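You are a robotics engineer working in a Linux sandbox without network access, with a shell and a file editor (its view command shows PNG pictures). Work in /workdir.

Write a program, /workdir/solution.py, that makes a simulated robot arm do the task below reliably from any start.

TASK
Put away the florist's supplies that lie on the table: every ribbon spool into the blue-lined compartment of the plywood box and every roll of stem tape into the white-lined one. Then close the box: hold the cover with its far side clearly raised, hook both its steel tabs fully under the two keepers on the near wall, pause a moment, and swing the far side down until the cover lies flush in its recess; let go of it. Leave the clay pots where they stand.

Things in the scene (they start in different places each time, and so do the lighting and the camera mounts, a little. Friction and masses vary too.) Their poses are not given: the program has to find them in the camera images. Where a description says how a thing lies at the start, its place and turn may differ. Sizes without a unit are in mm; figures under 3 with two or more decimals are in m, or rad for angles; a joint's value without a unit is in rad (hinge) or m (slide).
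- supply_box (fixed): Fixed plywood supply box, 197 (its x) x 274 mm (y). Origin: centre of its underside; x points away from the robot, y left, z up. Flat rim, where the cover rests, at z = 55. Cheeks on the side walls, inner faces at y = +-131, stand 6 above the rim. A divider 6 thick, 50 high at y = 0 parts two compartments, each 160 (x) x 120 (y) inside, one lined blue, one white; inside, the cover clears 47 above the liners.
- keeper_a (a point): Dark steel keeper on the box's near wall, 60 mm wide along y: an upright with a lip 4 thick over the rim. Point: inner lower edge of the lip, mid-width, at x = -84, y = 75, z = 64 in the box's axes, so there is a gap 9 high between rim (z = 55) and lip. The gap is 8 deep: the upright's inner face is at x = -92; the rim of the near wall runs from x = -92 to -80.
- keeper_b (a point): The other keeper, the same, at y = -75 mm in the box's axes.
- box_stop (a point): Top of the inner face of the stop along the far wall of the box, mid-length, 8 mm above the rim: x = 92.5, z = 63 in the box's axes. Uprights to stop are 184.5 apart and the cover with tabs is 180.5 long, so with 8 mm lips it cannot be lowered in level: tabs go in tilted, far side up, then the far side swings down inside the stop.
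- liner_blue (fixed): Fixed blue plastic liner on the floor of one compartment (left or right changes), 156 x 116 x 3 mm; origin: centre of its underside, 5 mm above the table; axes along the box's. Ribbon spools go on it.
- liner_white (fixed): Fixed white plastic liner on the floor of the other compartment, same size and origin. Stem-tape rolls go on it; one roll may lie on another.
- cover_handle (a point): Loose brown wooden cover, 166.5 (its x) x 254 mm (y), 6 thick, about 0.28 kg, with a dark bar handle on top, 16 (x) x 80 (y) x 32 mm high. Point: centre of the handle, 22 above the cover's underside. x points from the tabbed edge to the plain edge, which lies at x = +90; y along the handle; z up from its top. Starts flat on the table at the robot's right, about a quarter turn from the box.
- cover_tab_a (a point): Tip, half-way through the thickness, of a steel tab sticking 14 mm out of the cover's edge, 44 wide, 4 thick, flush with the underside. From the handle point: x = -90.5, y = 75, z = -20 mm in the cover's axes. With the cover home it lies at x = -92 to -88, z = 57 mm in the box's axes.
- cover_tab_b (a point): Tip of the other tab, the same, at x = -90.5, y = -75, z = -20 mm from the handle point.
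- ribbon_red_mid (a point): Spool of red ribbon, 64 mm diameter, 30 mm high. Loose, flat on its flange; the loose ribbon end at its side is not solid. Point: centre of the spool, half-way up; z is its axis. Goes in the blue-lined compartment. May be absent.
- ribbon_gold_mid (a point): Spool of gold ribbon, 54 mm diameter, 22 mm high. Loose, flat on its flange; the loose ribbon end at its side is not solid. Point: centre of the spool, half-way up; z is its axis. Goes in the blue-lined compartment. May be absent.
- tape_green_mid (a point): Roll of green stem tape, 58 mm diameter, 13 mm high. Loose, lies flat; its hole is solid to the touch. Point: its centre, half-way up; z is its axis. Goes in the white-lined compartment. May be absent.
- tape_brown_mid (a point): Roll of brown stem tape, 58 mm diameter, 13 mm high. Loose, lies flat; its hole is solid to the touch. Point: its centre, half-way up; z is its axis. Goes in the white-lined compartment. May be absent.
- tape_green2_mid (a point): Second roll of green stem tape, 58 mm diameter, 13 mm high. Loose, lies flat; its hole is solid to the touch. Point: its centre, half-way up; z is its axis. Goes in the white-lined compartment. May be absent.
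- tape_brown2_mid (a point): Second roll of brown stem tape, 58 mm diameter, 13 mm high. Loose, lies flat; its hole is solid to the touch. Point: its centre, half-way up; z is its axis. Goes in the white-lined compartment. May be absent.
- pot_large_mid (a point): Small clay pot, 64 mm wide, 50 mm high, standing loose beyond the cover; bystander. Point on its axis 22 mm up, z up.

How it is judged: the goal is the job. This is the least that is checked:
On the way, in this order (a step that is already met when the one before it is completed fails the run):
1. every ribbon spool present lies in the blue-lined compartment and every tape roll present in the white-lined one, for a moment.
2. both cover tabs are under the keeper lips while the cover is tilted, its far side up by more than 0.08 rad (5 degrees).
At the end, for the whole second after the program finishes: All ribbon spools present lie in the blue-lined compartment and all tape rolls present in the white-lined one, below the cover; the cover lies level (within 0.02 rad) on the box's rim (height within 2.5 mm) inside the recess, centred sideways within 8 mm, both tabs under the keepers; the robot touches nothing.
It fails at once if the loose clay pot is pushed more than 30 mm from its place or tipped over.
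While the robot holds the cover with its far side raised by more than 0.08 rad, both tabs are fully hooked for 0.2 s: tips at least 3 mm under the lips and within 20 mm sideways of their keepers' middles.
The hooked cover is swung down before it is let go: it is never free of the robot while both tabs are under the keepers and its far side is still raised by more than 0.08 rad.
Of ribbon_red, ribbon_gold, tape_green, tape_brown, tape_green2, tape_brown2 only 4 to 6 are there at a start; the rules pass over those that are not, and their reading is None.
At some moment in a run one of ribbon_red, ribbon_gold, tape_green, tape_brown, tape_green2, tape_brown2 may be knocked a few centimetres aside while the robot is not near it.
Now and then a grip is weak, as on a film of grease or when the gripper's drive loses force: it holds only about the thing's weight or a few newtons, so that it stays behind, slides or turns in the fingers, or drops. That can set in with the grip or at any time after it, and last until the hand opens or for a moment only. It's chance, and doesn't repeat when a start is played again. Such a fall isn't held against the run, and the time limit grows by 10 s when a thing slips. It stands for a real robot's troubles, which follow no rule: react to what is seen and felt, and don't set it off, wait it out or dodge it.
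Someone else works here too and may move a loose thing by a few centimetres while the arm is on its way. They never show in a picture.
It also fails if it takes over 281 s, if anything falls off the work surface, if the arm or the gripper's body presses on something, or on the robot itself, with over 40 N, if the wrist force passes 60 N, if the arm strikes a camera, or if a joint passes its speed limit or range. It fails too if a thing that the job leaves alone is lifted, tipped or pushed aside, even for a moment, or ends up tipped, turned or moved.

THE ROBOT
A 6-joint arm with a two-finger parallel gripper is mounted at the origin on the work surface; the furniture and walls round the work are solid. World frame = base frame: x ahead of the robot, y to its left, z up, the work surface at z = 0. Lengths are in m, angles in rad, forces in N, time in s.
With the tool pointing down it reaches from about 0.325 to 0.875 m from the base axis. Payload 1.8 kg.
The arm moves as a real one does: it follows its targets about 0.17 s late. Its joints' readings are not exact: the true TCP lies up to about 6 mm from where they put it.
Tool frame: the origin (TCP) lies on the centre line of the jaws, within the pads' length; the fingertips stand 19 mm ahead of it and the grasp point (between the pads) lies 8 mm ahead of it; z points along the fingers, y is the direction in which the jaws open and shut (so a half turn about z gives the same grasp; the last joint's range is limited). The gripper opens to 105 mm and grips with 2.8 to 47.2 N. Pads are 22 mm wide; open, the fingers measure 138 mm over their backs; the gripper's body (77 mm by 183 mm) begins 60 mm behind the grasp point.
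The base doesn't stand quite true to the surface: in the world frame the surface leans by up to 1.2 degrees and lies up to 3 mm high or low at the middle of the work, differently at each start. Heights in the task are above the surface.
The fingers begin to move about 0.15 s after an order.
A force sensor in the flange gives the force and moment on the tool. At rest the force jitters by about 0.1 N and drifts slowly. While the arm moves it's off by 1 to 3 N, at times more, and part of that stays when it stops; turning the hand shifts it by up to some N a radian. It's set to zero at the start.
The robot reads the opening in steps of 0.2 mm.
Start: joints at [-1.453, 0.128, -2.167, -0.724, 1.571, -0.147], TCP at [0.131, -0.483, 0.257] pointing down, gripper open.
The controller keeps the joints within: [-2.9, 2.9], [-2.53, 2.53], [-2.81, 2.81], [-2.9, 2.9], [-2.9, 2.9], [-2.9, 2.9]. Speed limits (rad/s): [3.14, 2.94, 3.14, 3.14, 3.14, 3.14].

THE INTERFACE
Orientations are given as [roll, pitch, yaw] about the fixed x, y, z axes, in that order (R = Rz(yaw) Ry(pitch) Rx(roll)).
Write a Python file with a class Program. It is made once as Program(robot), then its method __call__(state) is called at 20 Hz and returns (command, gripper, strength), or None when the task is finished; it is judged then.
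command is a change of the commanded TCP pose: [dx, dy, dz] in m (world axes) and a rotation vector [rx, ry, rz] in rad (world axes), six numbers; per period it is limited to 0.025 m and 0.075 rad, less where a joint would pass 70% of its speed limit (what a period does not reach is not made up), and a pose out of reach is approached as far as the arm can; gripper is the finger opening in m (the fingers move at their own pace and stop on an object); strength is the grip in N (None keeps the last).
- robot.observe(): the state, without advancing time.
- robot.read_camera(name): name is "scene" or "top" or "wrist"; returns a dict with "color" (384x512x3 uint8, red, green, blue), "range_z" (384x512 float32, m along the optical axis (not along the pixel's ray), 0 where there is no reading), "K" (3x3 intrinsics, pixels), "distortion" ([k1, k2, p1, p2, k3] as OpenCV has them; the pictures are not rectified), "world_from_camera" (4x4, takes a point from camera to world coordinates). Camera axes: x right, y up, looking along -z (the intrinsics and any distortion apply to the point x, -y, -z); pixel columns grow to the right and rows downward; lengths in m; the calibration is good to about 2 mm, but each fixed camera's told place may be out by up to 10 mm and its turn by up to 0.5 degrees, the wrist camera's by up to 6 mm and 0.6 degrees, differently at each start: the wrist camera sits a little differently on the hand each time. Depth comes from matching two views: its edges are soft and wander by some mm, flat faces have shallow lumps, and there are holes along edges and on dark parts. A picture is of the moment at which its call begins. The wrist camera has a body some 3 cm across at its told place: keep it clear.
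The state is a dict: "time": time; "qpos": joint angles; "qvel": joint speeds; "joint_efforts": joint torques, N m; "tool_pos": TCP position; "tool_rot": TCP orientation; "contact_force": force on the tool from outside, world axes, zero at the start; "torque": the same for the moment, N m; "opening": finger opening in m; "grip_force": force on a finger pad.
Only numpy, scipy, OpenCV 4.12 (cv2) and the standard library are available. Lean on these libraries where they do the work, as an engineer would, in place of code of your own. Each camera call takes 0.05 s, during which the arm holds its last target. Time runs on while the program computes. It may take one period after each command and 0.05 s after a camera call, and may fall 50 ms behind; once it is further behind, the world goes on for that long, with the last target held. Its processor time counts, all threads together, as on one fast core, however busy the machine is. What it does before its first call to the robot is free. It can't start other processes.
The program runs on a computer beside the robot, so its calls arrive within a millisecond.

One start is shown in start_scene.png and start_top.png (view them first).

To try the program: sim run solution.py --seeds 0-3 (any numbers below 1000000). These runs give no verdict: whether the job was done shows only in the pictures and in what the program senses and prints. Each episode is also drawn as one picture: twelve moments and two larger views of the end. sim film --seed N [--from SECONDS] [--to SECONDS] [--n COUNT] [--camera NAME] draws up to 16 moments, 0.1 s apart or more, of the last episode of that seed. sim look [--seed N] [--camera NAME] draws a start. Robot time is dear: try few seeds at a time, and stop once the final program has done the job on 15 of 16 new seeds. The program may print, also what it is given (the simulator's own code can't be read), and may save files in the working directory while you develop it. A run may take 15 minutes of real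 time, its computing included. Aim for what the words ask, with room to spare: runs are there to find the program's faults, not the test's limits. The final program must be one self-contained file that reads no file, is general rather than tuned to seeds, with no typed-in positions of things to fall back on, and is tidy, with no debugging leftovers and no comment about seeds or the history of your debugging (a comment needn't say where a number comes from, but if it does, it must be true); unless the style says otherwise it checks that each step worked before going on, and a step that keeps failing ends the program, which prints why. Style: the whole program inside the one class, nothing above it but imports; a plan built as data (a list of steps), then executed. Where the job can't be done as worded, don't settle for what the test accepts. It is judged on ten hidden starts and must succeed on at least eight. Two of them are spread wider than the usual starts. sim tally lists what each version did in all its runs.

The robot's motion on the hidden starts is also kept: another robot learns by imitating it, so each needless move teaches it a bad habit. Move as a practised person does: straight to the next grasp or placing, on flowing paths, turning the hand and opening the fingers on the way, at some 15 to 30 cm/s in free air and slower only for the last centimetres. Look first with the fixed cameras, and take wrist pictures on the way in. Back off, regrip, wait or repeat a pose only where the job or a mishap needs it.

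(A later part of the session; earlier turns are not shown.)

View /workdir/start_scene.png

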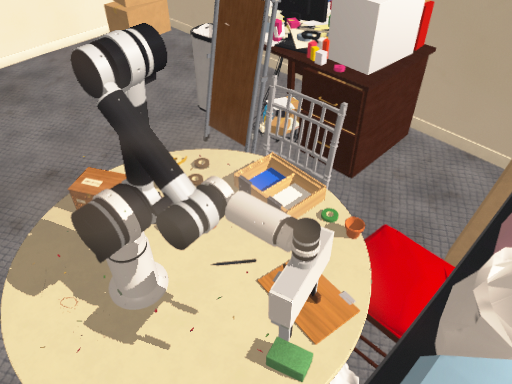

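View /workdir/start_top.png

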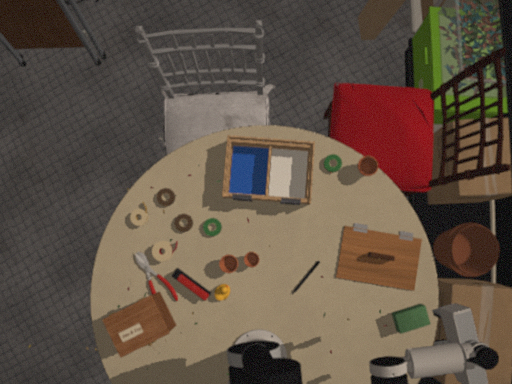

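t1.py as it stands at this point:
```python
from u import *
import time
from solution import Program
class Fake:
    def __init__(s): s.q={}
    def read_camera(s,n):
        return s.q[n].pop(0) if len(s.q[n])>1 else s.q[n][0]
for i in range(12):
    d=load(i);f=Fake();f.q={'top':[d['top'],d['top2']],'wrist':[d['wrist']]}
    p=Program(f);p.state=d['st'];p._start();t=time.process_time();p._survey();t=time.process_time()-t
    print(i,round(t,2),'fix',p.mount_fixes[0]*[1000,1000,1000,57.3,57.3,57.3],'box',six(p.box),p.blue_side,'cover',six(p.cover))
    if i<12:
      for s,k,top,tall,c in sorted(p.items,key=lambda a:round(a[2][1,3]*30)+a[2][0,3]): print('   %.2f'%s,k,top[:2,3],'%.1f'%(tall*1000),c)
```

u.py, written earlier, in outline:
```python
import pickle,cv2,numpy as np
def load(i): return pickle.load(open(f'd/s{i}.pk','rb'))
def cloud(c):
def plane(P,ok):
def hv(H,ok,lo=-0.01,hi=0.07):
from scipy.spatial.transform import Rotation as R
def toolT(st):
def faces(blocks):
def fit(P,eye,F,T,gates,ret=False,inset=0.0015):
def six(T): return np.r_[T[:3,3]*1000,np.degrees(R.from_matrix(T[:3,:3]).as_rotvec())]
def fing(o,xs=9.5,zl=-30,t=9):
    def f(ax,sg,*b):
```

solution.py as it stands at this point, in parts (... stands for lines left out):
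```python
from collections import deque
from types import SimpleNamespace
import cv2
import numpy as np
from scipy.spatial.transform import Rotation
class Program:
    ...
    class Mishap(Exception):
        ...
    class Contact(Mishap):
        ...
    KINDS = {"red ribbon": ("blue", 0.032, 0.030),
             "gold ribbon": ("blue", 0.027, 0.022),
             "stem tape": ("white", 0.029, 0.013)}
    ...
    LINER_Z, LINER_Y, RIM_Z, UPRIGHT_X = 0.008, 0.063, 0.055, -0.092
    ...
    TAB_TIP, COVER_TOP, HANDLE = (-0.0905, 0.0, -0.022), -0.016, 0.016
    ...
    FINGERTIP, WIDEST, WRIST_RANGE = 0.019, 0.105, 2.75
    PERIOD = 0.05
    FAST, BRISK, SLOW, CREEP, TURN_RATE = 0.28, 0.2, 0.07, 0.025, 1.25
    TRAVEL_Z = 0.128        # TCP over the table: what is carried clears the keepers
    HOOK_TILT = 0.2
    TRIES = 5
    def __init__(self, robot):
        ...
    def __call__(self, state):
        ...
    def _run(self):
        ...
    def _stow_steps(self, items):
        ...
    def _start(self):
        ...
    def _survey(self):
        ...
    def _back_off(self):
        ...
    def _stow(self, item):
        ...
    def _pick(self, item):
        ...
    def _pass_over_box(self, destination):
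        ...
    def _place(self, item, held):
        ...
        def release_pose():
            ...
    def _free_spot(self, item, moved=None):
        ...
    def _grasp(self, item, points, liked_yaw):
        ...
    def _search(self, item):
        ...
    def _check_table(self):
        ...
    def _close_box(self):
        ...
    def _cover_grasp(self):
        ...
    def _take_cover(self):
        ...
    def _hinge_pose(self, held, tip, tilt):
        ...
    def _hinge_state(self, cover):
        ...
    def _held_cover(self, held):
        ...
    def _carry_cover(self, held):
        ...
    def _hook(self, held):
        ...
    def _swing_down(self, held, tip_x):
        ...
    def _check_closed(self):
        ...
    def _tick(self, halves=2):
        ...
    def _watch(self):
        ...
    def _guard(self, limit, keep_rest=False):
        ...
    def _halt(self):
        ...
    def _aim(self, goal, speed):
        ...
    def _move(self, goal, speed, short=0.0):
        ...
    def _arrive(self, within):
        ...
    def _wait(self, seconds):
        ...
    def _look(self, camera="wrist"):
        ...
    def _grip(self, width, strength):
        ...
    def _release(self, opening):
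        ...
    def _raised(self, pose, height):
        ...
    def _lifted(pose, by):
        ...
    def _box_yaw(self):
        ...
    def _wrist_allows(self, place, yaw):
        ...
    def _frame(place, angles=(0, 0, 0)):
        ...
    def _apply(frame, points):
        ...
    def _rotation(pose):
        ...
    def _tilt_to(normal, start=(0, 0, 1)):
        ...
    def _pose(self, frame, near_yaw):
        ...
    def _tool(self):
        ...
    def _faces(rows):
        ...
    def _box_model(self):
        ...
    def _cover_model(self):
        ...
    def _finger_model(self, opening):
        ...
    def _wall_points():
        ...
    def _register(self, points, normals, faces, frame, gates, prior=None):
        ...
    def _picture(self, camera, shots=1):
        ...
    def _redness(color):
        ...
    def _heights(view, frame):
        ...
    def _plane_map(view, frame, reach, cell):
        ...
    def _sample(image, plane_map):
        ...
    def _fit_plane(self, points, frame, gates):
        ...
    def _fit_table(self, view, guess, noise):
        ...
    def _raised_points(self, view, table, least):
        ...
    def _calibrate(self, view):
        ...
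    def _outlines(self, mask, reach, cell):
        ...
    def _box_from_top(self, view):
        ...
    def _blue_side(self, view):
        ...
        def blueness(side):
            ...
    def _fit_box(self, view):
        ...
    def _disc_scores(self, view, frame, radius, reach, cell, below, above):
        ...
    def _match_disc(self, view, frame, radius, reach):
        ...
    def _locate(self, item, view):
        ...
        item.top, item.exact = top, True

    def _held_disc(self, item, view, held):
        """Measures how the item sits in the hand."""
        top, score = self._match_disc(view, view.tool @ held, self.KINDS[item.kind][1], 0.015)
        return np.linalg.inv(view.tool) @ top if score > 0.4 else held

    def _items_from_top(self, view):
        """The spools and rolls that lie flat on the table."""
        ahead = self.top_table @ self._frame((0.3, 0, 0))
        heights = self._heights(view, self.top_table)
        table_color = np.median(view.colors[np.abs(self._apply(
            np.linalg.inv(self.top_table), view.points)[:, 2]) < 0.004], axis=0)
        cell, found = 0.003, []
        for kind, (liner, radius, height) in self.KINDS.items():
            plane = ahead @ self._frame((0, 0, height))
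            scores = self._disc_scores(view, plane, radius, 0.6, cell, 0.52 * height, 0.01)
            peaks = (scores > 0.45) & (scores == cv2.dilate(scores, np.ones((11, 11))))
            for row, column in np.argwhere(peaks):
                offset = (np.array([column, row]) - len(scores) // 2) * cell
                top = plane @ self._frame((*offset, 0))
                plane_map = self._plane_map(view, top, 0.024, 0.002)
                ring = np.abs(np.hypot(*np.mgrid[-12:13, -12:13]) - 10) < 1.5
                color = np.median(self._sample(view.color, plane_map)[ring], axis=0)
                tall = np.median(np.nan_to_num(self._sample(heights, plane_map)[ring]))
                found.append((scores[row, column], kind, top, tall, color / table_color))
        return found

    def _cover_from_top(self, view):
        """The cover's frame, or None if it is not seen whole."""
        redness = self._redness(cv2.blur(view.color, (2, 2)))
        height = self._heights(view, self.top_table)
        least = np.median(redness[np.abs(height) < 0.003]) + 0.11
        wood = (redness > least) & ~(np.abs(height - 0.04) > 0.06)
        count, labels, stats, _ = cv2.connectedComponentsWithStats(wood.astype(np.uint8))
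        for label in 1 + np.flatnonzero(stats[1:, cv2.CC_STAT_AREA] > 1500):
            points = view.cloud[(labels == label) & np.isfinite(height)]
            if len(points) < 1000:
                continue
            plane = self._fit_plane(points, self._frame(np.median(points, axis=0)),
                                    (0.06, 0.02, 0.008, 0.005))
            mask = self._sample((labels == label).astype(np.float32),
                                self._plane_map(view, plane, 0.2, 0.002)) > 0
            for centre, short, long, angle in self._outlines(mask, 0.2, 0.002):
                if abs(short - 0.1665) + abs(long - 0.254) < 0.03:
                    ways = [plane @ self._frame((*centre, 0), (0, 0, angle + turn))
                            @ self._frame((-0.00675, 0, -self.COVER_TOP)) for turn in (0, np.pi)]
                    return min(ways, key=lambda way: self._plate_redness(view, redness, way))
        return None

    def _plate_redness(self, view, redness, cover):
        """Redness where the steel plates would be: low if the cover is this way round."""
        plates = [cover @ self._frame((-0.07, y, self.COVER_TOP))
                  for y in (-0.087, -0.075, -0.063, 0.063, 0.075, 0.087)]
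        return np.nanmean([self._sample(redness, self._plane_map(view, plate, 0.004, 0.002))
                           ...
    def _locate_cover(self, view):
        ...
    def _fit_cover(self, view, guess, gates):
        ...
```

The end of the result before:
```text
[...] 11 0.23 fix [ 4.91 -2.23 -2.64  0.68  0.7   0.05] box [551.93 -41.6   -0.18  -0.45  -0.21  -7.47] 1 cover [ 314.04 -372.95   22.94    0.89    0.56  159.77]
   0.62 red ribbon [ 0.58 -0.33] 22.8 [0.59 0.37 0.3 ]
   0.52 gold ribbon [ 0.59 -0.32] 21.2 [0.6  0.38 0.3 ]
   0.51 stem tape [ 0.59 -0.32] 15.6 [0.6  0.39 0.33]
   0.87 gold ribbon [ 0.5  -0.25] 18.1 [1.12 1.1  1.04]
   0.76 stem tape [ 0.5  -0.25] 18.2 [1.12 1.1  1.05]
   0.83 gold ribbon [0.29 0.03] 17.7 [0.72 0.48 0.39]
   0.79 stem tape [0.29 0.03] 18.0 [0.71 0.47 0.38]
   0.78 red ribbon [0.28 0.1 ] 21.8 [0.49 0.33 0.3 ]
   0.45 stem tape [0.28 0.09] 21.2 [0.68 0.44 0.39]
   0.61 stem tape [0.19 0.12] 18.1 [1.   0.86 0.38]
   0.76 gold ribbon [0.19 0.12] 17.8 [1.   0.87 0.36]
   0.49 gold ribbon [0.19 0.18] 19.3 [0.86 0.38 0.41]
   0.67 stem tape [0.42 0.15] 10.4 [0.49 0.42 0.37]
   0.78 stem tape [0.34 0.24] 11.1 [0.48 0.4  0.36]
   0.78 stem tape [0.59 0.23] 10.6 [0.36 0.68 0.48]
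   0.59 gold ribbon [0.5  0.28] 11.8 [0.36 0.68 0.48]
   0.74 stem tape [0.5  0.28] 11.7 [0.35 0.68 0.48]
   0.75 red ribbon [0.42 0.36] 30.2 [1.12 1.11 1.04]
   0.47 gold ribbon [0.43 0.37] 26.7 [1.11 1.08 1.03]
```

```bash
cd /workdir; python3 - <<'E'
s=open('solution.py').read()
a=s.index('    def _items_from_top');b=s.index('    def _cover_from_top')
s=s[:a]+'''    def _items_from_top(self, view):
        """The spools and rolls that lie flat on the table."""
        heights = self._heights(view, self.top_table)
        table_color = np.median(view.color[np.abs(heights) < 0.003], axis=0)
        apart = np.hypot(*np.mgrid[-12:13, -12:13]) * 0.002
        ring, hole = np.abs(apart - 0.02) < 0.003, apart < 0.007
        cell, found = 0.003, []
        for kind, (_, radius, height) in self.KINDS.items():
            plane = self.top_table @ self._frame((0.3, 0, height))
            scores = self._disc_scores(view, plane, radius, 0.6, cell, 0.52 * height, 0.01)
            peaks = (scores > 0.4) & (scores == cv2.dilate(scores, np.ones((11, 11))))
            for row, column in np.argwhere(peaks):
                offset = (np.array([column, row]) - len(scores) // 2) * cell
                top = plane @ self._frame((*offset, 0))
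                plane_map = self._plane_map(view, top, 0.024, 0.002)
                color = self._sample(view.color, plane_map) / table_color
                tall = np.median(np.nan_to_num(self._sample(heights, plane_map)[ring]))
                if kind == self._kind(tall, *(np.median(color[m], axis=0) for m in (ring, hole))):
                    found.append((scores[row, column], kind, top))
        items = []
        for _, kind, top in sorted(found, key=lambda f: -f[0]):
            inside = np.abs(self._apply(np.linalg.inv(self.top_box), top[:3, 3]))
            if (inside[0] > 0.1 or inside[1] > 0.14) and all(
                    np.linalg.norm((top - other.top)[:2, 3]) > 0.04 for other in items):
                items.append(SimpleNamespace(kind=kind, top=top, exact=False, lost=False,
                                             stowed=False))
        return items

    @staticmethod
    def _kind(height, ring, hole):
        """Names a ring by its height in the top view and by its colours relative to the
        table's. Spool flanges are pale; rolls are dark and low, and the table shows through
        them, whereas a pot is red inside."""
        red, green, blue = ring
        pale = 0.85 < red / green < 1.15 and blue / green > 0.85
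        if pale and (height > 0.0155 or green > 0.85 and height > 0.013):
            return "red ribbon" if height > 0.024 else "gold ribbon"
        if (0.007 < height < 0.0165 and green < 0.85 and red / green < 1.6
                and blue / green > 0.58 and hole[0] / hole[1] < 1.3):
            return "stem tape"
        return None

'''+s[b:]
open('solution.py','w').write(s)
s=open('t1.py').read()
s=s[:s.index('    print(i')]+"    print(i,round(t,2),[(a.kind[:4],a.top[:2,3].round(2).tolist()) for a in p.items])\n"
open('t1.py','w').write(s)
E
python3 t1.py
cat > t2.py <<'E'
from u import *
import time
from solution import Program
from scipy.optimize import least_squares
class Fake:
    def read_camera(s,n): return s.c[n]
def mk(x):
    S=np.eye(4);S[:3,:3]=R.from_rotvec(np.radians(x[3:6])).as_matrix();S[:3,3]=x[:3]/1000;return S
al=[]
for e in range(3):
    log,pics=pickle.load(open(f'd/e{e}.pk','rb'));f=Fake();f.c={'top':pics[0][2],'wrist':pics[1][2]}
    p=Program(f);p.state=pics[1][1];p._start();p._survey();B0=p.box.copy();obs=[];raw=[]
    for tag,st,c in pics[2:]:
        if 'top' in tag: continue
        p.state=st;f.c['wrist']=c;p.jaws=st['opening'];t=time.process_time();v=p._picture('wrist');t1=time.process_time();p._calibrate(v);t2=time.process_time()
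        M=p.mount;p.mount=p.told_mount
        v=p._picture('wrist');p.mount=M
        if st['opening']>.1: raw.append(p._apply(np.linalg.inv(v.tool),v.cloud[np.isfinite(v.cloud[...,0])]))
        if 'box' in tag:
            p.box=B0.copy();p.box_seen=False;p.box_info*=0;t3=time.process_time();p._fit_box(v);print(tag,six(p.box),np.array([t1-t,t2-t1,time.process_time()-t3])*1000);obs.append((v.tool,np.linalg.inv(v.tool)@p.box))
        if 'cover' in tag:
            v=p._picture('wrist');t3=time.process_time();p._locate_cover(v);print(tag,six(p.cover),time.process_time()-t3)
        if 'item' in tag:
            v=p._picture('wrist')
            for it in p.items:
                t3=time.process_time();it.exact=False
                try: o=it.top.copy();p._locate(it,v);print('  ',tag,it.kind,o[:3,3]*1000,it.top[:3,3]*1000,round(time.process_time()-t3,3))
                except p.Mishap: pass
    fs=np.array(p.mount_fixes)*[1000,1000,1000,57.3,57.3,57.3];print('fing',fs.mean(0),fs.std(0))
    def g(x): return np.r_[np.concatenate([six(np.linalg.inv(B0@mk(x[6:]))@A@mk(x)@b)*[1,1,1,3,3,3] for A,b in obs]),x[2]-fs.mean(0)[2]]
    s=least_squares(g,np.zeros(12));print('handeye',s.x[:6],abs(s.fun).max())
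    Q=p._apply(mk(s.x[:6]),np.vstack(raw))*1000;Q=Q[(Q[:,2]<25)&(abs(Q[:,0]-10.5)<2)]
    for y0,y1 in((-60,-55),(55,60),(63,66)):
        print(y0,np.array([np.median(Q[(Q[:,1]>y0)&(Q[:,1]<y1)&(abs(Q[:,2]-z)<3),0]) for z in range(-54,18,6)]))
E
python3 t2.py 2>&1 | grep -v -i -e warn -e 'return _' -e 'ret = '
```

```text
0 0.17 [('red ', [0.64, 0.19]), ('stem', [0.5, 0.35]), ('gold', [0.38, 0.21]), ('stem', [0.65, -0.23])]
1 0.14 [('gold', [0.54, 0.25]), ('stem', [0.64, -0.23]), ('red ', [0.42, 0.3]), ('stem', [0.46, 0.21]), ('stem', [0.62, 0.18]), ('stem', [0.53, 0.34])]
2 0.18 [('red ', [0.48, 0.36]), ('gold', [0.48, 0.22]), ('stem', [0.38, 0.32]), ('stem', [0.65, -0.23]), ('stem', [0.57, 0.31]), ('stem', [0.38, 0.44])]
3 0.16 [('gold', [0.49, 0.17]), ('stem', [0.6, 0.23]), ('stem', [0.4, 0.18]), ('red ', [0.66, -0.25]), ('stem', [0.45, 0.36])]
4 0.16 [('stem', [0.39, 0.41]), ('stem', [0.34, 0.33]), ('stem', [0.45, 0.33]), ('red ', [0.64, -0.24])]
5 0.17 [('gold', [0.45, 0.33]), ('stem', [0.41, 0.25]), ('stem', [0.64, 0.16]), ('stem', [0.55, 0.29]), ('stem', [0.44, 0.15]), ('stem', [0.45, -0.28])]
6 0.16 [('red ', [0.49, 0.14]), ('stem', [0.57, 0.27]), ('stem', [0.36, 0.33]), ('stem', [0.39, 0.24])]
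7 0.16 [('red ', [0.52, 0.33]), ('gold', [0.37, 0.31]), ('stem', [0.44, 0.41]), ('stem', [0.57, -0.22]), ('stem', [0.63, 0.2])]
8 0.16 [('gold', [0.38, 0.32]), ('stem', [0.54, 0.16]), ('stem', [0.47, 0.29]), ('stem', [0.65, -0.24])]
9 0.18 [('gold', [0.45, 0.4]), ('stem', [0.53, 0.36]), ('stem', [0.41, 0.26]), ('stem', [0.58, 0.22])]
10 0.14 [('gold', [0.57, 0.31]), ('stem', [0.37, 0.2]), ('stem', [0.56, -0.17]), ('stem', [0.46, 0.32]), ('stem', [0.37, 0.3]), ('stem', [0.2, 0.12])]
11 0.18 [('gold', [0.5, -0.25]), ('stem', [0.59, 0.23]), ('stem', [0.34, 0.24]), ('red ', [0.42, 0.36]), ('stem', [0.5, 0.28]), ('stem', [0.42, 0.15])]
coverhi_mov [ 371.96 -343.22   19.49    0.28    0.67 -152.12] 0.02534929500000005
coverhi [ 372.21 -342.25   19.15    0.21    0.66 -152.19] 0.02553107999999993
coverlo [ 371.71 -341.51   19.03    0.22    0.83 -152.22] 0.023159992999999934
box-90_mov [528.82  -0.78   2.44   0.98  -0.15  -7.83] [ 6.58  7.86 18.05]
box-90 [529.38  -1.37   1.75   0.94  -0.11  -8.  ] [ 6.2   7.17 18.08]
box0 [525.92  -5.83   3.01   1.17   0.55  -7.95] [ 6.27  7.44 18.39]
box0lo [525.79  -6.57   2.81   1.19   0.58  -7.94] [ 6.67  8.48 17.88]
box90 [530.78  -8.85   3.17   0.5    0.81  -7.93] [ 6.7   7.4  19.32]
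   itemhi_mov red ribbon [636.05 194.61  34.48] [627.05 199.14  32.77] 0.008
   itemhi_mov gold ribbon [378.04 209.71  27.05] [373.53 208.24  24.98] 0.008
   itemhi_mov stem tape [501.03 353.81  19.67] [490.52 353.83  18.25] 0.007
   itemhi red ribbon [627.05 199.14  32.77] [627.05 197.64  32.81] 0.008
   itemhi gold ribbon [373.53 208.24  24.98] [373.54 208.24  24.56] 0.008
   itemhi stem tape [490.52 353.83  18.25] [490.52 353.84  17.5 ] 0.008
   itemlo red ribbon [627.05 197.64  32.81] [627.05 197.64  32.63] 0.009
   itemlo stem tape [490.52 353.84  17.5 ] [490.52 352.34  17.23] 0.009
fing [ 3.15 -2.22  1.61 -0.36  0.59  0.17] [0.11 0.09 0.15 0.16 0.19 0.03]
handeye [ 3.39 -2.35  1.61 -0.48  0.18  0.31] 0.3642267668245852
-60 [  nan   nan  9.05  9.83 10.04 10.65 10.36 10.78 10.58 10.69 10.67 10.79]
55 [10.77  9.24  9.19   nan  9.79 10.44 10.45 10.29 10.2  10.25 10.16 10.26]
63 [11.22 10.94 10.89 10.9  10.95 10.92 10.96 11.16 11.38 11.18 10.97 10.59]
coverhi_mov [ 391.2  -344.36   21.52    1.34    1.02  162.68] 0.019703757999999905
coverhi [ 391.27 -343.95   21.61    1.47    0.95  162.79] 0.022739647000000307
coverlo [ 391.44 -342.24   21.54    1.42    0.89  162.81] 0.019992170999999725
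box-90_mov [543.68 -36.    -2.28   0.38   1.11   8.29] [ 4.76  6.65 19.36]
box-90 [544.03 -36.26  -2.85   0.33   1.1    8.12] [ 5.92  8.24 17.34]
box0 [536.6  -35.53  -2.34   0.3    1.45   8.23] [ 5.62  6.68 14.97]
box0lo [536.53 -36.08  -2.36   0.28   1.48   8.11] [ 5.07  6.38 13.02]
box90 [535.89 -42.92  -2.41  -0.01   1.36   8.21] [ 5.07  6.26 14.18]
   itemhi_mov gold ribbon [537.32 251.89  18.85] [547.82 239.89  18.54] 0.007
   itemhi_mov red ribbon [423.48 296.85  29.02] [430.96 289.35  28.07] 0.006
   itemhi_mov stem tape [615.15 179.93   8.17] [627.14 166.43   7.91] 0.006
   itemhi_mov stem tape [459.17 206.93  10.96] [465.16 193.43  10.26] 0.006
   itemhi_mov stem tape [534.17 338.93  10.34] [541.66 328.43   9.55] 0.006
   itemhi gold ribbon [547.82 239.89  18.54] [547.81 238.39  18.42] 0.007
   itemhi red ribbon [430.96 289.35  28.07] [430.96 286.35  27.76] 0.006
   itemhi stem tape [627.14 166.43   7.91] [627.15 166.43   8.23] 0.006
   itemhi stem tape [465.16 193.43  10.26] [465.16 191.93  10.29] 0.006
   itemhi stem tape [541.66 328.43   9.55] [540.16 328.43   9.28] 0.007
   itemlo gold ribbon [547.81 238.39  18.42] [546.31 238.39  18.24] 0.007
   itemlo red ribbon [430.96 286.35  27.76] [430.96 287.85  27.55] 0.007
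   itemlo stem tape [627.15 166.43   8.23] [625.65 166.43   8.05] 0.007
   itemlo stem tape [540.16 328.43   9.28] [540.16 328.43   9.16] 0.007
fing [ 2.5   3.83  0.53 -0.07  0.83  0.2 ] [0.1  0.14 0.11 0.1  0.14 0.04]
handeye [ 2.71  3.59  0.53 -0.12  0.2   0.25] 0.2982994346289763
-60 [  nan   nan   nan   nan 10.   10.62 10.38 10.4  10.21 10.5  10.84 10.55]
55 [  nan   nan   nan   nan  9.86 10.56 10.54 10.61 10.63 10.57 10.43 10.05]
63 [11.55 11.38 11.13 11.05 11.07 11.27 11.22 11.1  11.11 10.81 10.88 10.92]
coverhi_mov [ 321.61 -356.98   13.74   -0.16   -1.06  172.71] 0.019181203000000036
coverhi [ 320.45 -356.95   13.73   -0.11   -1.22  172.8 ] 0.019504798999999906
coverlo [ 320.17 -356.58   13.74   -0.2    -1.07  172.82] 0.019032163999999963
box-90_mov [505.01   2.06  -3.66   1.     0.42  -7.  ] [ 4.73  5.83 14.25]
box-90 [505.22   1.89  -3.67   0.99   0.43  -7.05] [ 5.03  6.02 14.14]
box0 [502.28  -5.01  -4.27   0.62   0.23  -7.01] [ 4.96  5.57 12.92]
box0lo [502.32  -4.89  -4.19   0.65   0.23  -7.05] [ 5.07  6.19 12.98]
box90 [509.43  -7.78  -4.87   0.92  -0.2   -7.04] [ 4.76  5.71 14.23]
   itemhi_mov red ribbon [482.7  359.45  40.78] [472.25 361.09  32.02] 0.007
   itemhi_mov gold ribbon [479.78 227.6   30.54] [467.83 223.24  21.75] 0.006
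   itemhi_mov stem tape [566.84 311.74  23.63] [559.38 311.88  14.64] 0.006
   itemhi red ribbon [472.25 361.09  32.02] [473.75 361.09  31.65] 0.006
   itemhi gold ribbon [467.83 223.24  21.75] [467.83 221.74  21.66] 0.006
   itemhi stem tape [383.85 317.74  22.3 ] [373.39 316.35  13.29] 0.006
   itemhi stem tape [559.38 311.88  14.64] [559.38 311.89  14.31] 0.006
   itemlo red ribbon [473.75 361.09  31.65] [488.75 350.59  31.59] 0.007
   itemlo gold ribbon [467.83 221.74  21.66] [467.83 223.24  21.79] 0.006
   itemlo stem tape [559.38 311.89  14.31] [557.88 310.38  14.44] 0.006
fing [ 4.44 -1.19 -1.5   0.29  0.5  -0.11] [0.07 0.04 0.08 0.06 0.17 0.04]
handeye [ 4.65 -1.06 -1.5   0.3   0.08  0.18] 0.19521769286899582
-60 [  nan   nan  9.76  9.12 10.09 10.69 10.4  10.56 10.74 10.69 10.95 10.82]
55 [  nan   nan   nan   nan  9.56 10.3  10.29 10.29 10.26  9.92  9.79  9.51]
63 [10.86 10.81 10.63 10.83 10.78 10.5  10.46 10.69 10.86 10.8  10.64 10.41]
```

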